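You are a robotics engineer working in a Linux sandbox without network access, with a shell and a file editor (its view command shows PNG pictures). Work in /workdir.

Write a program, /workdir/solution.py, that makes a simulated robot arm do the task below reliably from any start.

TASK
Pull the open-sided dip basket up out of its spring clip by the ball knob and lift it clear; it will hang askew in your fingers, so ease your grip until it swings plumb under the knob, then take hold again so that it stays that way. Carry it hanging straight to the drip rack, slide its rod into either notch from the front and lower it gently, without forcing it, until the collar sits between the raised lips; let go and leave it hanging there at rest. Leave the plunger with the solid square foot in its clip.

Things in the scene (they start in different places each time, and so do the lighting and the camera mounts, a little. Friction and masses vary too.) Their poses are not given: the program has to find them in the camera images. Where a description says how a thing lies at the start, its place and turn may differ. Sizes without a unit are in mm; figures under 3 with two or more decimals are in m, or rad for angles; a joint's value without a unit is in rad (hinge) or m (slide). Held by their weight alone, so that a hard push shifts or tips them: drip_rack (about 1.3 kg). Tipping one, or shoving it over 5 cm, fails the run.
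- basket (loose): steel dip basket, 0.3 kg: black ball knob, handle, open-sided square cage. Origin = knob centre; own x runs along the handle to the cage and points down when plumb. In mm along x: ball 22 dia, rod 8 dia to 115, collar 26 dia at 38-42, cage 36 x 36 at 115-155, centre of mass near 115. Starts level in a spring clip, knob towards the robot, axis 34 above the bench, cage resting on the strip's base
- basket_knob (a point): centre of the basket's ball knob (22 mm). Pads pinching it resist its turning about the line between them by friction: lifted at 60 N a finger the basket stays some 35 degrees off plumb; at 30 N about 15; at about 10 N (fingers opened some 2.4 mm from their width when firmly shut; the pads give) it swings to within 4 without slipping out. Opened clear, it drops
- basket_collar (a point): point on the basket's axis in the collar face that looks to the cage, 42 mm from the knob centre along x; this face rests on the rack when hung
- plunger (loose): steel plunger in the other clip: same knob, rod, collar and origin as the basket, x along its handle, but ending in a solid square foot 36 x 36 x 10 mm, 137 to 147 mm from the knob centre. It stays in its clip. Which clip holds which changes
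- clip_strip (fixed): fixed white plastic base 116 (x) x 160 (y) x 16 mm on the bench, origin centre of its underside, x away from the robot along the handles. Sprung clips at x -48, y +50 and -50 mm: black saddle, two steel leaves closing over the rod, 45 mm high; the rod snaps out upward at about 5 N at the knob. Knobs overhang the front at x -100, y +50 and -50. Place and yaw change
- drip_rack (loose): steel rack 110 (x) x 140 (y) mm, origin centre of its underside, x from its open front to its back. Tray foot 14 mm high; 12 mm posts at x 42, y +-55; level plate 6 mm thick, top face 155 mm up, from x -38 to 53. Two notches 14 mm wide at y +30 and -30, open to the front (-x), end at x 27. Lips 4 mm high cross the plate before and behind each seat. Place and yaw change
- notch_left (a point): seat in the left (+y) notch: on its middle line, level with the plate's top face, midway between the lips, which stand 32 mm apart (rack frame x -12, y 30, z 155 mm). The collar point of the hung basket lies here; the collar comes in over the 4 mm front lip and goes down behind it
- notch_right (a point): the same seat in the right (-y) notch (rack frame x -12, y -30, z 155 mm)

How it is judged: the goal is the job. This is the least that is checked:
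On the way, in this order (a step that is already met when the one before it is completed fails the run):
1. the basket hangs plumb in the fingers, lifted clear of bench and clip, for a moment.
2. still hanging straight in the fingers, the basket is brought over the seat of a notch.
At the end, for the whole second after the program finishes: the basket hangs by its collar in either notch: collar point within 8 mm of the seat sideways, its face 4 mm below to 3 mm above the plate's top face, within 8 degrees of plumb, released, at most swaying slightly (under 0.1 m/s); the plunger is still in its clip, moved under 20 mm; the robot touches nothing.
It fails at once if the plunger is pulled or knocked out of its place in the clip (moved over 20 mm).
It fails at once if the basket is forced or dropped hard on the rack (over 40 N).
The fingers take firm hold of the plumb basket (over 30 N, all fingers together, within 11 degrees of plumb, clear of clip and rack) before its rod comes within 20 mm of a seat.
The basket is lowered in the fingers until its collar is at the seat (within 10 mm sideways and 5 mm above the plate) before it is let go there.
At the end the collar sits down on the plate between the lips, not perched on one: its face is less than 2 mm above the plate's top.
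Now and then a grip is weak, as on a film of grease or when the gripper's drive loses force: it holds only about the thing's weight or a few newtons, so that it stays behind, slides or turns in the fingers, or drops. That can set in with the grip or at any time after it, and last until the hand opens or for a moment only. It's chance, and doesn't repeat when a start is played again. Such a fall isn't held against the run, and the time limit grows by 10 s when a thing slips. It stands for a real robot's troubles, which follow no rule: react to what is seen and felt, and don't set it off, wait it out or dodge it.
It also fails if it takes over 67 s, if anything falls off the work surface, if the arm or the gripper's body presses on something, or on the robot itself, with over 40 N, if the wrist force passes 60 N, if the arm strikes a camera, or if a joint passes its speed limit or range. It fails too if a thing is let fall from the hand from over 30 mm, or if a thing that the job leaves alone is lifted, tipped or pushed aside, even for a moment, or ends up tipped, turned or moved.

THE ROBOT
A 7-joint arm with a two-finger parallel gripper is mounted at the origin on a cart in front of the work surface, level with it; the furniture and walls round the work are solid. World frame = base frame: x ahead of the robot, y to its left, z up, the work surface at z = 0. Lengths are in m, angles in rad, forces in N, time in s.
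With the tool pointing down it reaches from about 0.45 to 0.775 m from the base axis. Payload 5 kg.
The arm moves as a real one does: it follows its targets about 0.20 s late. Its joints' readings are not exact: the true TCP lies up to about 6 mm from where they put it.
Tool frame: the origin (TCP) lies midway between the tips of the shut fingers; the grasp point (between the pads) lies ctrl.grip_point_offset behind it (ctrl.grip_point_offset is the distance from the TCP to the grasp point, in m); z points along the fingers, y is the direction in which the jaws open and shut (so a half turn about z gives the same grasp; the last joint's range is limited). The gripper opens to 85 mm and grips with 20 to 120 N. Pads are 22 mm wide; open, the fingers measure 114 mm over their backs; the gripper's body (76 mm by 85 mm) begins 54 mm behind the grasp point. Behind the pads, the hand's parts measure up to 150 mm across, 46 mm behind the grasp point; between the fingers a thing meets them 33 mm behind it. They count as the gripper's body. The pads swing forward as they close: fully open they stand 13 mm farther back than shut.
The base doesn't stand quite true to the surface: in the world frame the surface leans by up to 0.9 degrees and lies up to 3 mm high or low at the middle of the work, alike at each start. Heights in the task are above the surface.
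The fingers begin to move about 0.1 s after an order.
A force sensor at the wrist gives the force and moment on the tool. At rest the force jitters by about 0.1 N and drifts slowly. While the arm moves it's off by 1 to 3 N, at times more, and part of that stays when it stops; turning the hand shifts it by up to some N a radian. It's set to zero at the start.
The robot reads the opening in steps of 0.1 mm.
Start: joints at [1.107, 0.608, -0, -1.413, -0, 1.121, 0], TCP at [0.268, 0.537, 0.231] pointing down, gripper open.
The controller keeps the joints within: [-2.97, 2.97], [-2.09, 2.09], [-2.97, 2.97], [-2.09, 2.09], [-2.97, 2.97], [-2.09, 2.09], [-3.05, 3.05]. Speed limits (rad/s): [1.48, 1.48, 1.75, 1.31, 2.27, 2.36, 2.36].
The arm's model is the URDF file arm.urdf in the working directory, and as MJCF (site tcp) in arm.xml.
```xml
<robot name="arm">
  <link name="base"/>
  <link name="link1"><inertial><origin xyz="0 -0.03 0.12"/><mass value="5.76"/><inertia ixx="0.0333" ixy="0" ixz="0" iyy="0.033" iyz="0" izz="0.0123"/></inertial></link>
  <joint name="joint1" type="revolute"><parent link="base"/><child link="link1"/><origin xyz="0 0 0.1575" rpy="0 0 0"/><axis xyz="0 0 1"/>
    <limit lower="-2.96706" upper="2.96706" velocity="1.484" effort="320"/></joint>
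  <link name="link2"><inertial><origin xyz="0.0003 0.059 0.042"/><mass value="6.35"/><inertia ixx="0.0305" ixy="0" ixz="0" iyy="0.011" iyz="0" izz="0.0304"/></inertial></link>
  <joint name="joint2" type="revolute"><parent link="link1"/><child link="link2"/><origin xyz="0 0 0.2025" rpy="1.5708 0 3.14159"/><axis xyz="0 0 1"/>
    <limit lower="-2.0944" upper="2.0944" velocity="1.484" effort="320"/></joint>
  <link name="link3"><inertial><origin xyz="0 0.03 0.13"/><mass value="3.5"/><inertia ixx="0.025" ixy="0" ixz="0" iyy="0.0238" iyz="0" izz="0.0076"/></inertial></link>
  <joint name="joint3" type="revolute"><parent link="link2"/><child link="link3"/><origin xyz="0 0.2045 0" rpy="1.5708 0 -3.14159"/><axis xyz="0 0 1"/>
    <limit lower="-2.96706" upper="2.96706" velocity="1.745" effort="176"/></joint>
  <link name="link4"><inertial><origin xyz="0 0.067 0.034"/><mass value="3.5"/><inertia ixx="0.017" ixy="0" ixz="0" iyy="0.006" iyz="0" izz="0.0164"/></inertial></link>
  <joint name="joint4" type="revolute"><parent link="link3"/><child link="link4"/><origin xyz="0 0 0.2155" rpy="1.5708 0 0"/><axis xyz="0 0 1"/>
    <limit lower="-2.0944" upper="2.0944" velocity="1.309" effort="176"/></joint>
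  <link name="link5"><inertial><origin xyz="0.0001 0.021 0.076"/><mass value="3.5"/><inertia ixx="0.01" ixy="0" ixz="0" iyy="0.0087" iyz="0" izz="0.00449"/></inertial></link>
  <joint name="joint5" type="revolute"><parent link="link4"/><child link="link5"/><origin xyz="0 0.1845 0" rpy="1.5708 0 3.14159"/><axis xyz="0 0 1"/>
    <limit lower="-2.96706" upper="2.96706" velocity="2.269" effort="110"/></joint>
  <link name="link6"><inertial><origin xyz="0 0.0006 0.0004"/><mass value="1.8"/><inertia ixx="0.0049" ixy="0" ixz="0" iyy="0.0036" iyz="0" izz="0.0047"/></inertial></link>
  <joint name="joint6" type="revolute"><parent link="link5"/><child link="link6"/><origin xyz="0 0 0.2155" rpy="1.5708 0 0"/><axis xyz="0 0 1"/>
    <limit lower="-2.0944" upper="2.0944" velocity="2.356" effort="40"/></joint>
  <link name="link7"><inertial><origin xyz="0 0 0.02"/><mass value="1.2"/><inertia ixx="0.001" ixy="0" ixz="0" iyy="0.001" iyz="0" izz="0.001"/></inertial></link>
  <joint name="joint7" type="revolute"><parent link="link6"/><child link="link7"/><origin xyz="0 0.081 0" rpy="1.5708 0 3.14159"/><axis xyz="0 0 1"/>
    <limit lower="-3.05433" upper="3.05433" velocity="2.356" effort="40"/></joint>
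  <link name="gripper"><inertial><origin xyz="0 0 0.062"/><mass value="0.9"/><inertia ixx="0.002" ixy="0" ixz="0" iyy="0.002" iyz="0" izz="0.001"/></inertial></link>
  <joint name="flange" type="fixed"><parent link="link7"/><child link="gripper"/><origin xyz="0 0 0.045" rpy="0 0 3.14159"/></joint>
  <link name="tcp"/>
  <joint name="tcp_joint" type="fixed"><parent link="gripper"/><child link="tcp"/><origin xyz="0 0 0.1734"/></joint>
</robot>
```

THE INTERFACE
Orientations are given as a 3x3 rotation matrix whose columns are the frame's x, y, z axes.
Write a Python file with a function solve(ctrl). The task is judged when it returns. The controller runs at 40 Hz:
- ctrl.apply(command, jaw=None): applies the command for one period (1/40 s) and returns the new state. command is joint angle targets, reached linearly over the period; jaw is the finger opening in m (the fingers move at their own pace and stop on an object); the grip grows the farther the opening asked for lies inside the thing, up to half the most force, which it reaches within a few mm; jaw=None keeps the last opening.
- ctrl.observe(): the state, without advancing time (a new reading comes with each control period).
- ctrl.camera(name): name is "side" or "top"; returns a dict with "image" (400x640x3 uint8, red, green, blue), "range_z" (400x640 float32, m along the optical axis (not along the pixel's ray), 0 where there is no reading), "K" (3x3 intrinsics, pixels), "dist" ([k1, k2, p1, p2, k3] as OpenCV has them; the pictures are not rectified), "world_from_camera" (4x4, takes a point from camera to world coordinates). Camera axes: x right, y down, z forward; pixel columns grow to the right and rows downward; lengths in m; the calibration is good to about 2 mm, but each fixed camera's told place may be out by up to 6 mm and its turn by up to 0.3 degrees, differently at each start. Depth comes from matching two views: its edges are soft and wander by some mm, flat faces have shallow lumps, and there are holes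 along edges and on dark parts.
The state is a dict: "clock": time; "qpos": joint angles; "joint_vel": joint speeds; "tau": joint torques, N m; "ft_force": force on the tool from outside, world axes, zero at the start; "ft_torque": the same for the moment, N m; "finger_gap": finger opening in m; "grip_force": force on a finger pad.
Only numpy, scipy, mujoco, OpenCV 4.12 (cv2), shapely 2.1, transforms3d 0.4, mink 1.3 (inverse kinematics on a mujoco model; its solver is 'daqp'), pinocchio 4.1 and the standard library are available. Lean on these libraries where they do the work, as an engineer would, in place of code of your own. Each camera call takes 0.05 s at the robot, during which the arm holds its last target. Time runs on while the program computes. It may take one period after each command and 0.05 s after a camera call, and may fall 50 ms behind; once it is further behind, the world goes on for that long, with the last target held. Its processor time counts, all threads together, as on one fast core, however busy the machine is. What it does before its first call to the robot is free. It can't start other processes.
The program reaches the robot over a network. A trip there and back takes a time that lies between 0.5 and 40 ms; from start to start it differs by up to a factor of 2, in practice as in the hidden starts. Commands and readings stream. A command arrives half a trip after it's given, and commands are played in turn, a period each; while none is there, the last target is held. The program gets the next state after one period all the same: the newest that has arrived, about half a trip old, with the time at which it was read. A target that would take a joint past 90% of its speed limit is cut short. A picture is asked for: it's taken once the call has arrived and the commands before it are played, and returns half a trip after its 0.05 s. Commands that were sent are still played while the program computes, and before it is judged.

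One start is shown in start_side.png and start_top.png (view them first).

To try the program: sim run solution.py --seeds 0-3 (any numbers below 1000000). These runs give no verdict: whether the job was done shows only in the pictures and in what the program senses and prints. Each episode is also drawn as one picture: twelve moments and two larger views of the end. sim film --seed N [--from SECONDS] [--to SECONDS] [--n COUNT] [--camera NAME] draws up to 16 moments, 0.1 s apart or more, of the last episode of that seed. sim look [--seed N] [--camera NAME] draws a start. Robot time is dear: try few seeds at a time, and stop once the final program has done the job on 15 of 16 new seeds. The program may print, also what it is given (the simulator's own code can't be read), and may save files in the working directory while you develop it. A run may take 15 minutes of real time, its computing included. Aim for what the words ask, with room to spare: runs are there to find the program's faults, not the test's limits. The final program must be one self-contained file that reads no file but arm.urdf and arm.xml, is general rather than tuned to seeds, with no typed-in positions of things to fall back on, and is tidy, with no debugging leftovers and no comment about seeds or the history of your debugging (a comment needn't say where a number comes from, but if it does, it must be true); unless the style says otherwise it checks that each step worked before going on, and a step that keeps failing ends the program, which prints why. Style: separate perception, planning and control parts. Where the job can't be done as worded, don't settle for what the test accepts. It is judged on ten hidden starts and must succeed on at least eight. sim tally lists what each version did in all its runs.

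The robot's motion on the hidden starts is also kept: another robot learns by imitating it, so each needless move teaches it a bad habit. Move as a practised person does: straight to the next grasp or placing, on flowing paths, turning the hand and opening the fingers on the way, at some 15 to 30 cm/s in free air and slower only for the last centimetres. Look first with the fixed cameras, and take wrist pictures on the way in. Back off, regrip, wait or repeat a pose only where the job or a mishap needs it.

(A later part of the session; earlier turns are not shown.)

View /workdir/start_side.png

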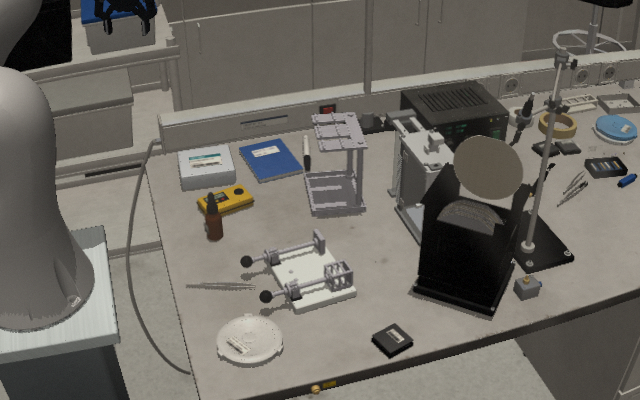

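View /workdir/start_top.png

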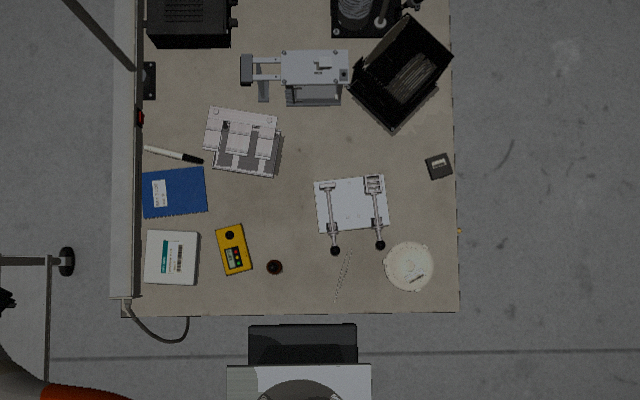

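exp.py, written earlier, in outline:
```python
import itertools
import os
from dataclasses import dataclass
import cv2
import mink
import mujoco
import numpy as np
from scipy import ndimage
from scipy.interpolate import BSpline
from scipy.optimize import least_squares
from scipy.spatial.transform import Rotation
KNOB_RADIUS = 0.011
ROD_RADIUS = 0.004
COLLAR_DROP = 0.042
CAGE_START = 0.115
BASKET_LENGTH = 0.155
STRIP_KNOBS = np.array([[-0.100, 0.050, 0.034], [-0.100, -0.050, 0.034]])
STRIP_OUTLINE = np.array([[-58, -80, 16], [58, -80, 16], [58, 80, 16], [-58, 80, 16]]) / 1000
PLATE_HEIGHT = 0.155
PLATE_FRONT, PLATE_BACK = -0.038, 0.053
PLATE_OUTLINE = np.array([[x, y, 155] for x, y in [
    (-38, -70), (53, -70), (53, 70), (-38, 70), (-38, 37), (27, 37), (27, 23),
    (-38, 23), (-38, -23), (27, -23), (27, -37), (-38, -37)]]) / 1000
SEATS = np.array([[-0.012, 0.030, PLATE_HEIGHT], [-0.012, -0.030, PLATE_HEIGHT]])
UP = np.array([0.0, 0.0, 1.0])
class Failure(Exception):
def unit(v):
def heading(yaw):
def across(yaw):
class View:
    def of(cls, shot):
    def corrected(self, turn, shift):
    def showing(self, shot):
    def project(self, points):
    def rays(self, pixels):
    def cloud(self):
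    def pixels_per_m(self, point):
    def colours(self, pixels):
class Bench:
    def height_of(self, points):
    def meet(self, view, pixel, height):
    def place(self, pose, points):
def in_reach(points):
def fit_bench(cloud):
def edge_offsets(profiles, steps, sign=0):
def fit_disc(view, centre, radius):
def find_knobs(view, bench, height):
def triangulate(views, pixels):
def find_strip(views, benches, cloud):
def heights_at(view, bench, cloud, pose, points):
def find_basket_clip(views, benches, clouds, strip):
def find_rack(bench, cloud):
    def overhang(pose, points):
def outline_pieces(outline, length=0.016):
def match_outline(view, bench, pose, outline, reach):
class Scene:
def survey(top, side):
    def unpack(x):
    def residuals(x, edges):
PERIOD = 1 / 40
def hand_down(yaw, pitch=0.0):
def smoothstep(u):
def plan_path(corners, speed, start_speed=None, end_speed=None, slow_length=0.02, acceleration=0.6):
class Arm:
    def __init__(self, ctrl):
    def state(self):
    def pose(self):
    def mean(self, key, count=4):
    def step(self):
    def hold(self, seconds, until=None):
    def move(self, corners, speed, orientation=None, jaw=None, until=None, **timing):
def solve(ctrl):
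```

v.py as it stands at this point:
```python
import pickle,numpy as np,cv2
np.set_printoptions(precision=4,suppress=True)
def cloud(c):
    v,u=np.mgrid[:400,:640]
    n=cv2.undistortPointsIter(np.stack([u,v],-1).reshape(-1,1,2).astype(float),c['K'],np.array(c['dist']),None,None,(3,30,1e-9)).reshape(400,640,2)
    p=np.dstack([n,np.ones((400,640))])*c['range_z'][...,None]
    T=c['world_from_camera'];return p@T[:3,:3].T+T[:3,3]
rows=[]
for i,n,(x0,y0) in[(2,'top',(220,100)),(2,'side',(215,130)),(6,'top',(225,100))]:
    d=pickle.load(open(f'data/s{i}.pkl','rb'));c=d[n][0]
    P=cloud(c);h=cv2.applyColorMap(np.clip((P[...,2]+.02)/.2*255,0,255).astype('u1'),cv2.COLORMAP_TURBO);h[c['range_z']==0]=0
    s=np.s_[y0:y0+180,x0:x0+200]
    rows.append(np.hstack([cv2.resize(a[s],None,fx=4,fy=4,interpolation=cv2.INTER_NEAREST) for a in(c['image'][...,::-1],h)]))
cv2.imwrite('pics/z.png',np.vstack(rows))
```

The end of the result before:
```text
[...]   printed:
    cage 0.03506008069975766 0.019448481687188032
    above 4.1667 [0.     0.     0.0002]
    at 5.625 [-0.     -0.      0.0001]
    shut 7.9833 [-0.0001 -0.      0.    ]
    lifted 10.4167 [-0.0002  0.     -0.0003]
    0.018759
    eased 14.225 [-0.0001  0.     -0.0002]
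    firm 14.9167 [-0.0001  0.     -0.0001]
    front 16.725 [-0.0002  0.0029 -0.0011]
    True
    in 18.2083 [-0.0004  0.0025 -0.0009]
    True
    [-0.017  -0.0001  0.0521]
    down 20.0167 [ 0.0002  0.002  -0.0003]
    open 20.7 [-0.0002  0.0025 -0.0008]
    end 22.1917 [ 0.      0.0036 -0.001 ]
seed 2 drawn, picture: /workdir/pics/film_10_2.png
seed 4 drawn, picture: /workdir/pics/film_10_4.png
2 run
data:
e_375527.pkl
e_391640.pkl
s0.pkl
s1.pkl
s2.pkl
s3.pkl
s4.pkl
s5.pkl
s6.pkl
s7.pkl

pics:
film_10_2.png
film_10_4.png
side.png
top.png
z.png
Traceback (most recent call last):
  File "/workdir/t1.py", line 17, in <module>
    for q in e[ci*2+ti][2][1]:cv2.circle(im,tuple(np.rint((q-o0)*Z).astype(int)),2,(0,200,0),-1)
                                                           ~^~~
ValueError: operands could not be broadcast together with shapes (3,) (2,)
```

```bash
cd /workdir; mv data/e_375527.pkl data/e2.pkl; mv data/e_391640.pkl data/e4.pkl; cat > t2.py <<'E'
import pickle
from exp import *
np.set_printoptions(precision=3,suppress=True,linewidth=200)
rows=[]
for i in(2,4):
    L=pickle.load(open(f'data/e{i}.pkl','rb'));S=L['states']
    for n,k in L['marks']:print(n,k,S[k-1]['qpos'],S[k-1]['ft_force'],S[k-1]['ft_torque'],S[k-1]['finger_gap'],S[k-1]['grip_force'])
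    s=survey(View.of(L['top']),View.of(L['side']));row=[]
    for n,side,top,(p,R) in L['shots']:
        v=s.side.showing(side);c=v.project(p);o0=c-[45,45];Z=4
        im=cv2.warpAffine(v.image[...,::-1],np.array([[Z,0,-Z*o0[0]],[0,Z,-Z*o0[1]]]),(400,520),flags=cv2.INTER_CUBIC);im=(255*np.clip(im/np.percentile(im,99),0,1)**.7).astype('u1')
        cv2.circle(im,(180,180),3,(0,0,255),-1);cv2.putText(im,n,(5,20),0,.7,(0,0,255),2);row.append(im)
    rows+=[np.hstack(row[:5]),np.hstack(row[5:10])]
cv2.imwrite('pics/z.png',np.vstack(rows))
E
python t2.py; python -c "import matplotlib"
```

View /workdir/pics/z.png

```text
above 155 [-0.816  0.691  0.613 -2.048 -0.77   0.615 -3.054] [-0.143  0.565  0.486] [0.038 0.023 0.001] 0.04995 0.0
at 206 [-0.708  0.77   0.46  -2.038 -0.786  0.492 -3.054] [-0.51   0.525  0.363] [0.028 0.016 0.014] 0.04995 0.0
shut 293 [-0.708  0.77   0.46  -2.037 -0.786  0.492 -3.054] [-1.33  -0.345  4.726] [-0.198  0.148 -0.024] 0.018981 58.33881855010986
lifted 383 [-0.994  0.643  1.039 -1.815 -0.688  1.078 -3.054] [-0.88   0.401 -3.993] [0.057 0.282 0.008] 0.018981 58.90771508216858
eased 525 [-0.994  0.643  1.04  -1.815 -0.688  1.079 -3.054] [-0.211  0.518 -3.742] [ 0.079 -0.015  0.006] 0.02109 7.264777198433876
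firm 545 [-0.994  0.643  1.039 -1.815 -0.688  1.079 -3.054] [-0.903  0.497 -3.519] [0.049 0.116 0.005] 0.01887 58.57222080230713
front 615 [-0.354  0.632  0.498 -1.549 -0.366  1.049 -3.054] [-0.573  0.175 -3.329] [0.034 0.011 0.01 ] 0.01887 58.58737885951996
in 667 [-0.327  0.677  0.485 -1.482 -0.372  1.069 -3.054] [-2.819  0.459 -3.02 ] [-0.101  0.536  0.   ] 0.01887 58.605884313583374
down 769 [-0.292  0.72   0.455 -1.447 -0.371  1.054 -3.054] [-4.399 -3.676 11.544] [-1.047  0.759 -0.041] 0.01887 59.67991232872009
open 789 [-0.291  0.72   0.455 -1.448 -0.37   1.053 -3.054] [-0.306  0.729  0.328] [0.019 0.012 0.008] 0.04995 0.0
end 841 [-0.326  0.652  0.524 -1.381 -0.363  1.198 -3.054] [-0.679  0.787  0.138] [ 0.014 -0.007  0.013] 0.04995 0.0
cage 0.017562732347850805 0.03365026622068275
above 146 [-0.136  0.65   0.    -1.906  0.     0.586 -2.794] [ 1.649 -0.461  0.334] [ 0.002 -0.043 -0.002] 0.04995 0.0
at 197 [-0.136  0.758  0.    -1.898 -0.     0.485 -2.794] [1.895 0.142 0.047] [-0.01  -0.048 -0.008] 0.04995 0.0
shut 284 [-0.136  0.758 -0.    -1.898  0.     0.485 -2.794] [0.821 0.069 3.715] [-0.06   0.182 -0.042] 0.018981 58.361982107162476
lifted 374 [-0.174  0.496  0.    -1.665  0.     0.981 -2.832] [ 1.336 -0.036 -3.643] [ 0.115  0.215 -0.008] 0.018759 58.63804757595062
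eased 519 [-0.174  0.496  0.    -1.665  0.     0.981 -2.832] [ 1.916 -0.027 -3.479] [-0.017 -0.053 -0.005] 0.020979 7.842030376195908
firm 539 [-0.174  0.496  0.    -1.665 -0.     0.981 -2.832] [ 1.493  0.05  -3.543] [ 0.056  0.098 -0.002] 0.018648 58.612902760505676
front 604 [-0.172  0.543  0.311 -1.652 -0.217  0.979 -3.054] [ 2.346  0.364 -3.886] [ 0.04  -0.019 -0.012] 0.018648 58.624135851860046
in 656 [-0.157  0.59   0.303 -1.587 -0.223  0.997 -3.054] [ 2.092 -1.404 -3.428] [-0.315 -0.011 -0.035] 0.018648 58.661885261535645
down 721 [-0.141  0.612  0.29  -1.57  -0.22   0.989 -3.054] [ 2.141 -4.935 12.508] [-1.268 -0.091 -0.056] 0.018648 60.02664506435394
open 741 [-0.14   0.613  0.29  -1.571 -0.22   0.988 -3.054] [ 2.399  0.934 -0.037] [ 0.043 -0.066 -0.012] 0.04995 0.0
end 793 [-0.17   0.534  0.338 -1.503 -0.211  1.138 -3.054] [2.444 0.564 0.094] [ 0.038 -0.063 -0.016] 0.04995 0.0
cage 0.03506008069975766 0.019448481687188032
Traceback (most recent call last):
  File "<string>", line 1, in <module>
    import matplotlib
ModuleNotFoundError: No module named 'matplotlib'
```

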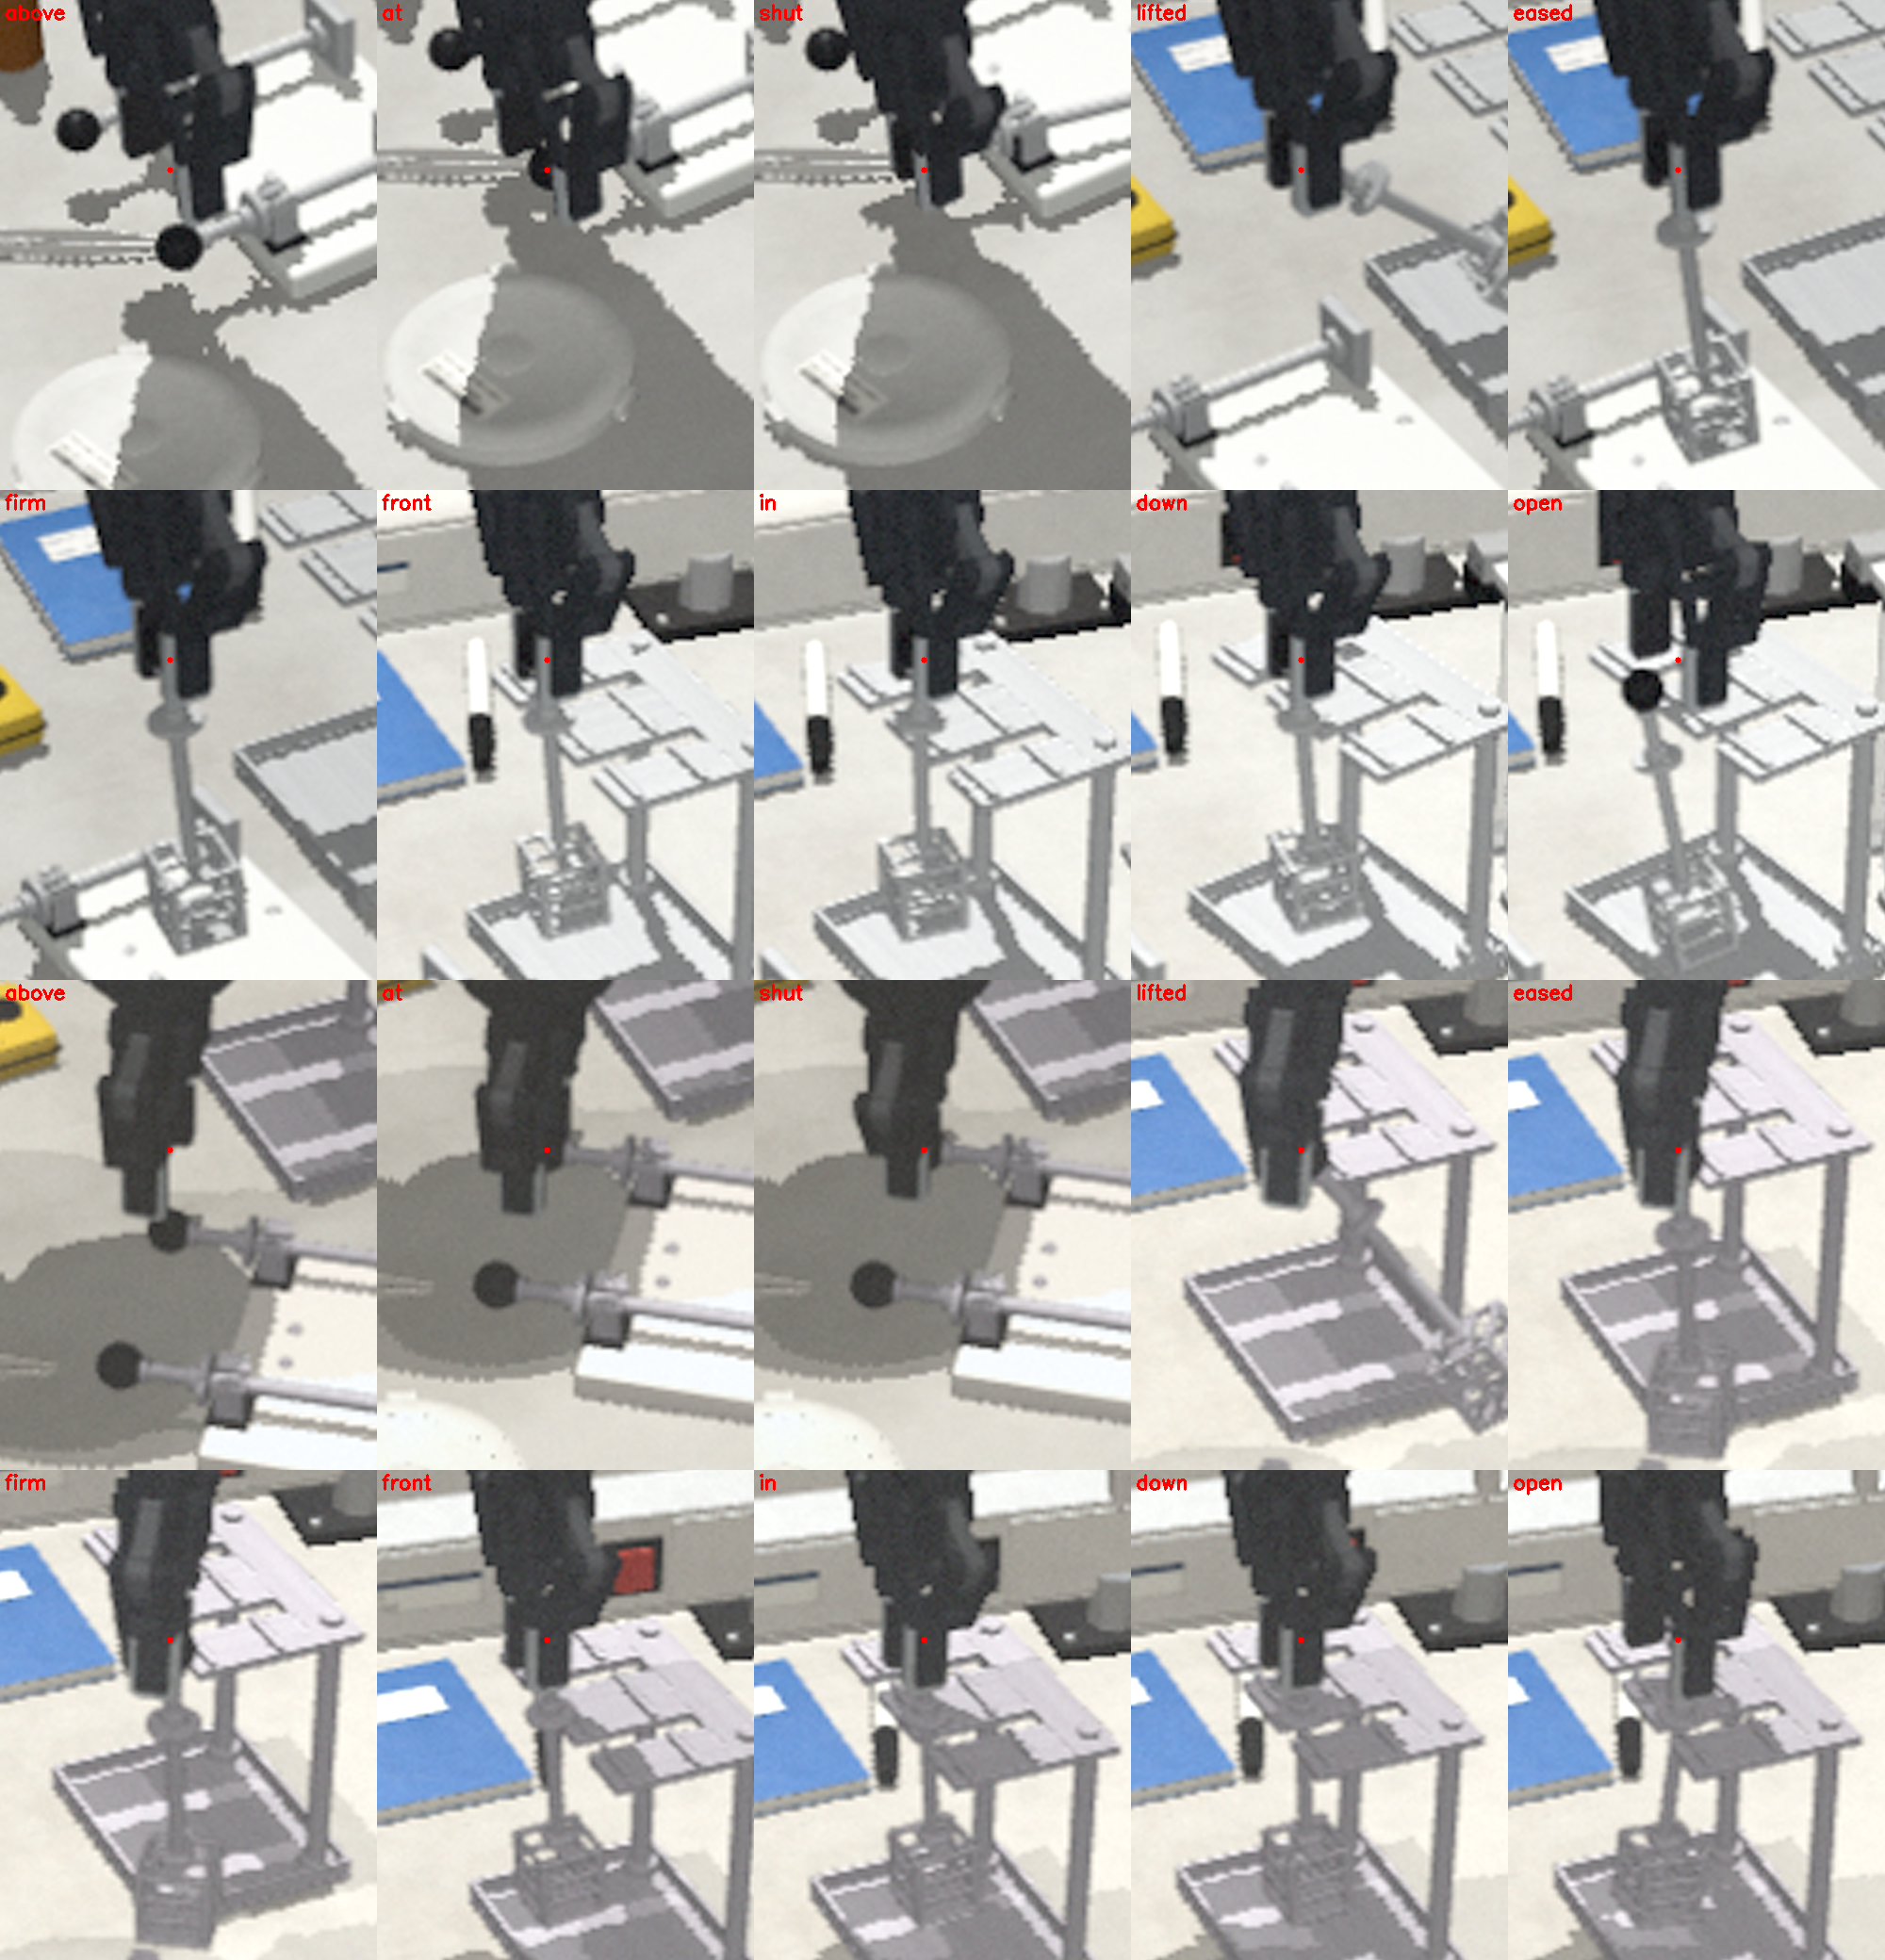

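```bash
cd /workdir; cat > t3.py <<'E'
import pickle,sys,numpy as np
np.set_printoptions(precision=3,suppress=True,linewidth=200,floatmode='fixed',sign=' ')
L=pickle.load(open(sys.argv[1],'rb'));S=L['states']
for r in sys.argv[2:]:
    for k in range(*map(int,r.split(':'))):
        s=S[k];print(k,'%.2f'%s['clock'],s['ft_force'].round(1).tolist(),s['ft_torque'],'%.1f %.1f'%(s['finger_gap']*1e3,s['grip_force']))
    print()
E
python t3.py data/e2.pkl 238:275:1 293:383:3 385:525:4 525:615:3; python t3.py data/e4.pkl 232:262:1 470:545:2 610:645:1
```

```text
238 6.85 [-0.7, -0.9, 1.3] [-0.255  0.046 -0.001] 34.2 0.7
239 6.88 [-0.8, -0.8, 1.2] [-0.251  0.035  0.002] 33.6 0.7
240 6.90 [-0.7, -0.6, 1.0] [-0.251  0.036 -0.006] 33.0 0.7
241 6.92 [-0.5, -0.4, 1.3] [-0.256  0.026  0.000] 32.4 0.7
242 6.95 [-0.7, -0.6, 0.8] [-0.248  0.039 -0.005] 31.9 0.7
243 6.97 [-0.8, -0.7, 1.2] [-0.247  0.025  0.010] 31.2 0.7
244 7.00 [-0.7, -0.5, 1.0] [-0.256  0.025  0.001] 30.6 0.7
245 7.03 [-0.7, -0.3, 1.1] [-0.246  0.022  0.002] 30.0 0.7
246 7.05 [-0.8, -0.9, 1.2] [-0.245  0.034  0.010] 29.4 0.7
247 7.08 [-0.6, -0.5, 1.2] [-0.244  0.028  0.006] 28.9 0.7
248 7.10 [-1.0, -0.6, 1.1] [-0.246  0.028  0.008] 28.2 0.7
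249 7.12 [-0.7, -0.6, 1.2] [-0.249  0.022  0.001] 27.6 0.7
250 7.15 [-0.9, -0.4, 1.3] [-0.248  0.023  0.000] 27.0 0.7
251 7.17 [-0.6, -0.3, 1.1] [-0.237  0.031  0.007] 26.4 0.7
252 7.20 [-0.7, -0.9, 1.3] [-0.248  0.026  0.013] 25.9 0.7
253 7.22 [-0.9, -0.6, 1.0] [-0.255  0.025  0.010] 25.2 0.7
254 7.25 [-1.0, -0.7, 0.8] [-0.265  0.020  0.010] 24.6 0.7
255 7.28 [-0.7, -0.8, 1.6] [-0.258  0.014  0.003] 24.0 0.7
256 7.30 [-0.7, -0.7, 1.2] [-0.284  0.021  0.006] 23.4 0.8
257 7.33 [-0.8, -0.8, 1.3] [-0.284  0.013 -0.000] 22.9 0.8
258 7.35 [-0.8, -0.7, 1.3] [-0.289  0.011  0.016] 22.2 0.8
259 7.38 [-0.9, -0.5, 1.2] [-0.203  0.017  0.006] 21.6 1.3
260 7.40 [-1.1, -0.4, 2.5] [-0.182  0.055 -0.012] 21.1 7.4
261 7.42 [-1.2, -0.2, 2.9] [-0.161  0.087 -0.014] 20.6 15.7
262 7.45 [-1.2, -0.3, 3.3] [-0.159  0.097 -0.027] 20.2 25.2
263 7.47 [-1.6, -0.4, 3.8] [-0.181  0.113 -0.022] 19.9 35.6
264 7.50 [-1.4, -0.5, 4.3] [-0.199  0.131 -0.026] 19.4 46.6
265 7.53 [-1.2, -0.5, 4.6] [-0.219  0.155 -0.030] 19.1 58.1
266 7.55 [-1.5, -0.4, 4.6] [-0.195  0.154 -0.027] 19.0 58.3
267 7.58 [-1.4, -0.4, 4.4] [-0.190  0.144 -0.020] 19.0 58.3
268 7.60 [-1.6, -0.3, 4.6] [-0.190  0.141 -0.017] 19.0 58.3
269 7.62 [-1.7, -0.3, 4.3] [-0.189  0.158 -0.030] 19.0 58.3
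270 7.65 [-1.6, -0.6, 4.5] [-0.200  0.145 -0.020] 19.0 58.3
271 7.67 [-1.5, -0.6, 4.5] [-0.185  0.144 -0.020] 19.0 58.3
272 7.70 [-1.4, -0.1, 4.5] [-0.189  0.142 -0.024] 19.0 58.3
273 7.72 [-1.4, -0.4, 4.6] [-0.200  0.147 -0.032] 19.0 58.3
274 7.75 [-1.7, -0.4, 4.3] [-0.194  0.158 -0.033] 19.0 58.3

293 8.41 [-1.3, -0.5, 4.7] [-0.201  0.151 -0.031] 19.0 58.3
296 8.48 [-1.5, -0.5, 4.4] [-0.186  0.151 -0.027] 19.0 58.3
299 8.56 [-1.6, -1.2, 2.6] [-0.320  0.182 -0.047] 19.0 58.4
302 8.63 [0.4, -1.7, -7.3] [-0.328 -0.209 -0.046] 19.0 58.7
305 8.71 [0.4, -1.4, -10.1] [-0.290 -0.164 -0.035] 19.0 58.8
308 8.78 [-1.5, -2.2, -8.5] [-0.411  0.293 -0.028] 19.0 58.9
311 8.86 [-4.3, -2.3, -4.0] [-0.484  0.810 -0.024] 19.0 59.2
314 8.93 [-4.8, -1.5, -0.7] [-0.441  1.015 -0.015] 19.0 59.4
317 9.01 [-3.8, -0.2, 0.8] [-0.134  0.660  0.014] 19.0 59.5
320 9.08 [-2.4, 0.5, -3.7] [ 0.038  0.637  0.004] 19.0 59.2
323 9.16 [-1.2, -0.5, -4.4] [ 0.028  0.438  0.010] 19.0 59.2
326 9.23 [-0.5, 1.0, -4.5] [ 0.024  0.389 -0.008] 19.0 59.2
329 9.31 [-0.6, 0.4, -3.6] [ 0.008  0.338 -0.005] 19.0 59.2
332 9.38 [-1.5, 0.1, -3.3] [ 0.000  0.370 -0.012] 19.0 59.1
335 9.46 [-0.3, 0.5, -2.8] [ 0.019  0.395 -0.014] 19.0 59.0
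338 9.53 [-0.7, -0.1, -3.7] [ 0.020  0.393  0.001] 19.0 59.0
341 9.61 [-0.3, -0.2, -4.0] [ 0.027  0.335 -0.015] 19.0 58.9
344 9.68 [0.3, 0.0, -4.3] [ 0.041  0.377 -0.003] 19.0 58.9
347 9.76 [-0.6, 0.1, -4.5] [ 0.056  0.316  0.013] 19.0 58.9
350 9.83 [0.6, 0.7, -4.0] [ 0.071  0.249  0.004] 19.0 58.9
353 9.91 [0.2, -0.1, -3.0] [ 0.071  0.225  0.012] 19.0 58.9
356 9.98 [-0.4, 0.7, -2.3] [ 0.051  0.253  0.011] 19.0 58.9
359 10.06 [-0.1, 0.5, -1.5] [ 0.063  0.264  0.013] 19.0 58.9
362 10.13 [-0.2, -0.0, -2.1] [ 0.059  0.258 -0.000] 19.0 58.9
365 10.21 [-0.5, 0.4, -2.3] [ 0.054  0.261  0.011] 19.0 58.9
368 10.28 [-0.4, 0.6, -2.8] [ 0.045  0.270  0.006] 19.0 58.9
371 10.36 [-0.3, 0.2, -3.1] [ 0.055  0.290  0.006] 19.0 58.9
374 10.43 [-0.5, 0.4, -3.0] [ 0.054  0.289  0.007] 19.0 58.9
377 10.51 [-0.6, 0.5, -3.4] [ 0.048  0.271  0.003] 19.0 58.9
380 10.58 [-0.4, 0.0, -3.6] [ 0.067  0.282  0.011] 19.0 58.9

385 10.89 [-0.3, 0.3, -3.4] [ 0.057  0.291 -0.000] 19.0 58.9
389 10.99 [-0.1, 0.3, -3.6] [ 0.052  0.284  0.002] 19.0 58.9
393 11.09 [-0.5, 0.5, -3.6] [ 0.061  0.292  0.006] 19.0 58.9
397 11.19 [-0.4, 0.3, -3.5] [ 0.059  0.279 -0.001] 19.0 58.9
401 11.29 [-0.4, 0.4, -3.4] [ 0.049  0.283  0.012] 19.0 58.9
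405 11.39 [-0.6, 0.3, -3.5] [ 0.050  0.284  0.005] 19.0 58.9
409 11.49 [-0.7, 0.4, -3.6] [ 0.056  0.288  0.009] 19.0 58.9
413 11.59 [-0.4, 0.4, -3.6] [ 0.059  0.285  0.003] 19.0 58.9
417 11.69 [-0.5, 0.1, -3.3] [ 0.060  0.285  0.000] 19.0 58.9
421 11.79 [-0.4, 0.5, -3.5] [ 0.065  0.281  0.003] 19.0 58.9
425 11.89 [-0.5, 0.3, -3.7] [ 0.068  0.283  0.006] 19.0 58.9
429 11.99 [-0.6, 0.3, -3.5] [ 0.054  0.282  0.000] 19.0 58.9
433 12.09 [-0.4, 0.3, -3.5] [ 0.067  0.284  0.002] 19.0 58.9
437 12.19 [-0.6, 0.6, -3.5] [ 0.063  0.284  0.007] 19.0 58.9
441 12.29 [-0.4, 0.4, -3.9] [ 0.052  0.282  0.008] 19.0 58.9
445 12.39 [-0.5, 0.2, -3.5] [ 0.046  0.289 -0.003] 19.0 58.9
449 12.49 [-0.3, 0.1, -3.6] [ 0.058  0.284  0.005] 19.0 58.9
453 12.59 [-0.5, 0.2, -3.6] [ 0.053  0.277  0.004] 19.0 58.9
457 12.69 [-0.4, 0.2, -3.5] [ 0.057  0.283  0.001] 19.0 58.9
461 12.79 [-0.6, 0.2, -3.6] [ 0.061  0.288  0.006] 19.0 58.9
465 12.89 [-0.5, 0.7, -3.2] [ 0.056  0.272 -0.001] 19.0 55.5
469 12.99 [-0.3, 0.1, -3.4] [ 0.063  0.283  0.009] 19.2 50.0
473 13.09 [-0.3, 0.5, -3.3] [ 0.064  0.206 -0.002] 19.4 44.8
477 13.19 [-0.1, 0.1, -3.6] [ 0.066  0.144  0.005] 19.5 39.6
481 13.29 [-0.2, 0.4, -3.4] [ 0.059  0.142  0.008] 19.8 34.6
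485 13.39 [-0.7, 0.4, -3.5] [ 0.067  0.168  0.009] 19.9 29.9
489 13.49 [-0.9, 0.1, -3.5] [ 0.051  0.192 -0.003] 20.1 25.4
493 13.59 [-1.2, -0.1, -3.6] [ 0.042  0.157 -0.003] 20.3 21.2
497 13.69 [-0.5, 0.2, -3.5] [ 0.066  0.040  0.001] 20.4 17.4
501 13.79 [-0.2, 0.0, -3.7] [ 0.090 -0.040  0.010] 20.6 13.8
505 13.89 [-0.2, 0.2, -3.6] [ 0.074 -0.002  0.002] 20.9 10.6
509 13.99 [-0.2, 0.4, -3.6] [ 0.060  0.003  0.006] 21.0 7.7
513 14.09 [-0.5, 0.1, -3.6] [ 0.079  0.047  0.001] 21.1 7.3
517 14.19 [-0.7, 0.4, -3.5] [ 0.055  0.065 -0.005] 21.1 7.3
521 14.29 [-0.5, 0.1, -3.9] [ 0.069  0.024  0.004] 21.1 7.3

525 14.58 [-0.2, 0.5, -3.8] [ 0.085 -0.027  0.002] 21.1 7.3
528 14.66 [-0.1, 0.6, -3.5] [ 0.073  0.021  0.000] 21.1 7.3
531 14.73 [-1.6, 0.3, -3.4] [ 0.003  0.348 -0.019] 19.1 58.6
534 14.81 [-0.2, 0.5, -3.9] [ 0.067 -0.031  0.013] 18.9 58.6
537 14.88 [0.2, 0.7, -3.7] [ 0.119 -0.210  0.008] 18.9 58.6
540 14.96 [-0.5, 0.5, -3.6] [ 0.074  0.012  0.001] 18.9 58.6
543 15.03 [-0.8, 0.4, -3.5] [ 0.040  0.136 -0.001] 18.9 58.6
546 15.29 [-0.8, 0.4, -3.3] [ 0.069  0.032  0.007] 18.9 58.6
549 15.37 [-0.7, 0.6, -3.4] [ 0.063  0.033  0.007] 18.9 58.6
552 15.44 [-0.5, 0.4, -3.1] [ 0.050  0.016  0.010] 18.9 58.6
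555 15.52 [-1.2, -0.1, -3.0] [ 0.016  0.017  0.008] 18.9 58.6
558 15.59 [-1.2, -0.4, -3.2] [-0.015  0.062  0.016] 18.9 58.6
561 15.67 [-0.6, -0.1, -3.1] [-0.034  0.076  0.004] 18.9 58.6
564 15.74 [-1.0, 0.1, -2.9] [-0.010  0.065  0.012] 18.9 58.6
567 15.82 [-1.2, 0.6, -2.6] [ 0.020  0.040  0.025] 18.9 58.6
570 15.89 [-0.4, 0.4, -2.9] [ 0.046  0.035  0.003] 18.9 58.6
573 15.97 [-0.0, -0.3, -3.4] [ 0.066  0.042  0.011] 18.9 58.6
576 16.04 [-0.6, 0.0, -3.2] [ 0.078  0.038  0.003] 18.9 58.6
579 16.12 [-1.4, 1.0, -3.6] [ 0.074  0.028 -0.003] 18.9 58.6
582 16.19 [-0.7, 1.0, -3.5] [ 0.081  0.054  0.002] 18.9 58.6
585 16.27 [-0.0, 1.0, -3.5] [ 0.110  0.018 -0.003] 18.9 58.6
588 16.34 [0.4, 0.8, -2.4] [ 0.119 -0.033  0.016] 18.9 58.6
591 16.42 [0.8, 1.3, -3.1] [ 0.110 -0.066  0.006] 18.9 58.6
594 16.49 [0.6, 0.4, -3.6] [ 0.103 -0.072  0.002] 18.9 58.6
597 16.57 [0.3, 0.8, -3.2] [ 0.087 -0.057  0.013] 18.9 58.6
600 16.64 [-0.0, 0.5, -3.6] [ 0.065 -0.025  0.011] 18.9 58.6
603 16.72 [-0.2, 0.4, -3.5] [ 0.044 -0.008  0.009] 18.9 58.6
606 16.79 [-0.4, 0.1, -3.6] [ 0.041  0.007  0.008] 18.9 58.6
609 16.87 [-0.7, -0.1, -3.4] [ 0.038  0.013  0.014] 18.9 58.6
612 16.94 [-0.6, 0.3, -3.2] [ 0.045  0.015  0.007] 18.9 58.6

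232 6.71 [1.5, -0.1, 0.2] [-0.014 -0.054  0.006] 32.4 0.0
233 6.73 [2.0, 0.1, -0.1] [-0.005 -0.057 -0.009] 31.9 0.0
234 6.76 [1.7, 0.2, -0.2] [-0.012 -0.047  0.003] 31.2 0.0
235 6.78 [1.6, 0.1, 0.1] [-0.004 -0.056 -0.003] 30.6 0.0
236 6.81 [1.7, 0.0, 0.0] [-0.001 -0.060 -0.006] 30.0 0.0
237 6.83 [1.7, -0.1, -0.1] [ 0.005 -0.048 -0.008] 29.4 0.0
238 6.86 [1.7, -0.1, -0.0] [-0.010 -0.058 -0.008] 28.9 0.0
239 6.88 [1.9, -0.1, -0.0] [-0.010 -0.056 -0.001] 28.2 0.0
240 6.91 [1.6, 0.1, -0.1] [-0.006 -0.060 -0.003] 27.6 0.0
241 6.93 [1.9, 0.2, -0.2] [-0.007 -0.050 -0.001] 27.0 0.0
242 6.96 [1.7, -0.0, 0.1] [-0.003 -0.049 -0.004] 26.4 0.0
243 6.98 [1.8, -0.1, 0.1] [-0.007 -0.057 -0.011] 25.9 0.0
244 7.01 [1.8, -0.1, 0.0] [-0.051 -0.023 -0.003] 25.2 0.2
245 7.03 [1.4, -0.3, 0.1] [-0.050 -0.018 -0.009] 24.6 0.2
246 7.06 [1.6, -0.2, 0.3] [-0.057 -0.006 -0.014] 24.0 0.2
247 7.08 [1.7, -0.2, -0.1] [-0.059 -0.005 -0.013] 23.4 0.1
248 7.11 [1.3, -0.6, 0.1] [-0.082  0.008 -0.001] 22.9 0.2
249 7.13 [1.1, -1.2, 0.1] [-0.187  0.063 -0.017] 22.2 0.6
250 7.16 [1.0, -0.9, 0.2] [-0.165  0.097 -0.015] 21.6 1.3
251 7.18 [1.4, -0.5, 0.8] [-0.091  0.067 -0.018] 21.1 7.3
252 7.21 [1.1, -0.6, 1.4] [-0.078  0.093 -0.023] 20.6 15.4
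253 7.23 [1.1, -0.2, 2.1] [-0.076  0.108 -0.024] 20.2 24.8
254 7.26 [1.0, -0.2, 2.9] [-0.059  0.131 -0.038] 19.9 35.1
255 7.28 [0.9, -0.3, 3.2] [-0.055  0.159 -0.045] 19.4 45.9
256 7.31 [0.7, -0.3, 4.1] [-0.042  0.176 -0.049] 19.1 57.1
257 7.33 [0.8, -0.3, 3.9] [-0.063  0.174 -0.056] 19.0 58.4
258 7.36 [0.6, -0.2, 3.7] [-0.061  0.179 -0.053] 19.0 58.4
259 7.38 [0.6, -0.2, 3.5] [-0.063  0.177 -0.047] 19.0 58.4
260 7.41 [0.7, -0.2, 3.6] [-0.060  0.170 -0.051] 19.0 58.4
261 7.43 [0.8, -0.1, 3.7] [-0.058  0.174 -0.043] 19.0 58.4

470 13.03 [1.5, -0.4, -3.2] [ 0.070  0.132 -0.007] 19.4 39.9
472 13.07 [1.8, -0.2, -3.5] [ 0.059  0.098 -0.009] 19.5 37.5
474 13.12 [1.6, -0.3, -3.4] [ 0.029  0.099 -0.006] 19.6 35.1
476 13.18 [1.4, -0.4, -3.7] [ 0.078  0.113  0.003] 19.8 32.8
478 13.22 [1.3, -0.4, -3.7] [ 0.065  0.125 -0.009] 19.8 30.4
480 13.28 [1.3, -0.0, -3.7] [ 0.043  0.112 -0.007] 19.9 28.2
482 13.32 [1.0, 0.0, -3.4] [ 0.073  0.141 -0.004] 20.0 26.1
484 13.38 [0.9, 0.1, -3.5] [ 0.049  0.115 -0.010] 20.1 24.1
486 13.43 [1.2, 0.3, -3.4] [ 0.079  0.129  0.001] 20.2 22.2
488 13.47 [1.4, 0.2, -3.3] [ 0.048  0.093  0.002] 20.3 20.3
490 13.53 [1.4, -0.1, -3.3] [ 0.013  0.041 -0.006] 20.3 18.5
492 13.57 [1.6, -0.1, -3.5] [ 0.002 -0.010 -0.005] 20.4 16.7
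494 13.62 [1.8, -0.0, -3.3] [-0.009 -0.045 -0.019] 20.5 15.0
496 13.68 [1.7, -0.0, -3.3] [-0.021 -0.051 -0.001] 20.6 13.4
498 13.72 [1.6, -0.1, -3.2] [-0.021 -0.037 -0.010] 20.8 11.8
500 13.78 [1.5, 0.0, -3.4] [-0.015 -0.023 -0.009] 20.9 10.3
502 13.82 [1.4, -0.1, -3.2] [-0.007 -0.016 -0.002] 20.9 8.9
504 13.88 [1.8, -0.1, -3.5] [ 0.011 -0.021 -0.003] 21.0 7.9
506 13.93 [1.5, 0.1, -3.3] [ 0.014  0.006 -0.007] 21.0 7.9
508 13.97 [1.4, 0.4, -3.4] [ 0.024  0.024 -0.009] 21.0 7.8
510 14.03 [1.3, 0.1, -3.4] [ 0.025  0.030 -0.005] 21.0 7.8
512 14.07 [1.6, 0.1, -3.4] [ 0.022  0.032 -0.007] 21.0 7.8
514 14.12 [1.1, 0.1, -3.4] [ 0.018  0.022 -0.009] 21.0 7.8
516 14.18 [1.9, 0.1, -3.5] [-0.003 -0.019  0.001] 21.0 7.8
518 14.22 [1.9, -0.0, -3.5] [-0.017 -0.053 -0.005] 21.0 7.8
520 14.47 [1.7, 0.1, -3.3] [-0.020 -0.043  0.004] 21.0 7.8
522 14.52 [1.5, 0.1, -3.2] [ 0.002 -0.015 -0.004] 21.0 7.8
524 14.57 [1.7, 0.1, -3.6] [ 0.034  0.024 -0.006] 20.5 15.9
526 14.62 [0.8, 0.5, -3.2] [ 0.131  0.249 -0.006] 18.8 58.6
528 14.67 [1.9, 0.3, -3.7] [ 0.002 -0.025 -0.012] 18.6 58.6
530 14.72 [2.5, -0.3, -3.5] [-0.104 -0.207 -0.009] 18.6 58.6
532 14.77 [2.4, -0.5, -3.5] [-0.098 -0.189 -0.001] 18.6 58.6
534 14.82 [1.9, -0.2, -3.6] [-0.020 -0.049 -0.009] 18.6 58.6
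536 14.87 [1.5, 0.1, -3.3] [ 0.045  0.074 -0.003] 18.6 58.6
538 14.92 [1.5, 0.1, -3.5] [ 0.056  0.098 -0.002] 18.6 58.6
540 15.15 [1.6, -0.3, -3.5] [-0.010 -0.013 -0.007] 18.6 58.6
542 15.20 [1.7, -0.4, -3.4] [ 0.002  0.012 -0.005] 18.6 58.6
544 15.25 [1.7, -0.2, -3.7] [ 0.005  0.007 -0.004] 18.6 58.6

610 17.08 [2.1, 0.6, -3.6] [ 0.031  0.001 -0.013] 18.6 58.6
611 17.11 [1.7, 0.3, -3.5] [ 0.032 -0.000 -0.015] 18.6 58.6
612 17.13 [1.7, 0.1, -3.4] [ 0.022  0.014 -0.011] 18.6 58.6
613 17.16 [1.4, 0.4, -3.4] [ 0.024  0.005 -0.009] 18.6 58.6
614 17.18 [1.5, 0.5, -3.5] [ 0.017  0.014 -0.007] 18.6 58.6
615 17.21 [1.8, 0.1, -3.5] [ 0.008  0.013 -0.014] 18.6 58.6
616 17.23 [2.1, 0.0, -3.4] [ 0.015  0.005 -0.017] 18.6 58.6
617 17.26 [2.1, -0.0, -3.8] [ 0.013  0.012 -0.017] 18.6 58.6
618 17.28 [1.9, 0.5, -3.1] [ 0.032  0.007 -0.015] 18.6 58.6
619 17.31 [1.6, 0.5, -3.4] [ 0.032  0.002 -0.015] 18.6 58.6
620 17.33 [2.1, 0.8, -3.7] [ 0.038 -0.012 -0.008] 18.6 58.6
621 17.36 [2.1, 0.7, -3.5] [ 0.037 -0.016 -0.011] 18.6 58.6
622 17.38 [2.3, 0.5, -3.2] [ 0.030 -0.029 -0.009] 18.6 58.6
623 17.41 [2.1, 0.0, -3.7] [ 0.016 -0.028 -0.014] 18.6 58.6
624 17.43 [2.0, 0.2, -3.9] [ 0.025 -0.016 -0.013] 18.6 58.6
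625 17.46 [2.2, -0.3, -3.7] [ 0.024 -0.014 -0.005] 18.6 58.6
626 17.48 [2.5, 0.3, -3.7] [ 0.023 -0.031 -0.013] 18.6 58.6
627 17.51 [2.4, 0.7, -3.4] [ 0.033 -0.018 -0.016] 18.6 58.6
628 17.53 [0.5, 0.4, -3.1] [-0.142  0.261 -0.022] 18.6 58.7
629 17.56 [1.3, 0.1, -3.3] [-0.157  0.193 -0.020] 18.6 58.6
630 17.58 [1.1, 0.3, -3.6] [-0.097  0.265 -0.013] 18.6 58.6
631 17.61 [0.9, -0.4, -3.1] [-0.162  0.366 -0.020] 18.6 58.7
632 17.63 [0.0, -1.2, -3.3] [-0.243  0.495 -0.030] 18.6 58.7
633 17.66 [0.4, -0.9, -3.3] [-0.316  0.565 -0.026] 18.6 58.7
634 17.68 [-0.1, -1.2, -3.1] [-0.379  0.649 -0.027] 18.6 58.7
635 17.71 [-0.5, -1.1, -3.3] [-0.402  0.684 -0.032] 18.6 58.7
636 17.73 [-0.4, -1.5, -3.1] [-0.410  0.725 -0.028] 18.6 58.7
637 17.76 [-0.1, -1.4, -3.3] [-0.405  0.711 -0.027] 18.6 58.7
638 17.78 [-0.4, -1.4, -3.4] [-0.433  0.669 -0.032] 18.6 58.7
639 17.81 [0.3, -1.5, -2.9] [-0.460  0.564 -0.026] 18.6 58.7
640 17.83 [0.5, -1.8, -3.3] [-0.460  0.389 -0.026] 18.6 58.7
641 17.86 [1.4, -1.0, -3.5] [-0.300  0.189 -0.024] 18.6 58.7
642 17.88 [2.0, -0.4, -3.8] [-0.260  0.016 -0.028] 18.6 58.7
643 17.91 [2.5, -0.3, -3.7] [-0.270 -0.117 -0.009] 18.6 58.7
644 17.93 [2.9, -0.5, -3.7] [-0.257 -0.201 -0.013] 18.6 58.7
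```

```bash
cd /workdir; cat > t2.py <<'E'
import pickle
from exp import *
rows=[]
for i in(2,4):
    L=pickle.load(open(f'data/e{i}.pkl','rb'));S=L['states']
    s=survey(View.of(L['top']),View.of(L['side']));row=[]
    for n,side,top,(p,R) in L['shots']:
        if n not in('above','at','firm','open'):continue
        v=s.side.showing(side);c=v.project(p);o0=c-[22,22];Z=10
        if n=='firm':o0=c-[30,5];Z=6.5
        im=cv2.warpAffine(v.image[...,::-1],np.array([[Z,0,-Z*o0[0]],[0,Z,-Z*o0[1]]]),(440,600),flags=cv2.INTER_CUBIC);im=(255*np.clip(im/np.percentile(im,99),0,1)**.6).astype('u1')
        if n!='firm':
          for y in(-.0395,-.025,.025):
            for x in(-.011,.011):
                cv2.circle(im,tuple(np.rint((v.project(p+R@[x,y,.0187-.0033])-o0)*Z).astype(int)),3,(0,0,255),-1)
        row.append(im)
    rows+=[np.hstack(row)]
cv2.imwrite('pics/z.png',np.vstack(rows))
E
python t2.py
```

View /workdir/pics/z.png

```text
cage 0.017562732347850805 0.03365026622068275
cage 0.03506008069975766 0.019448481687188032
```

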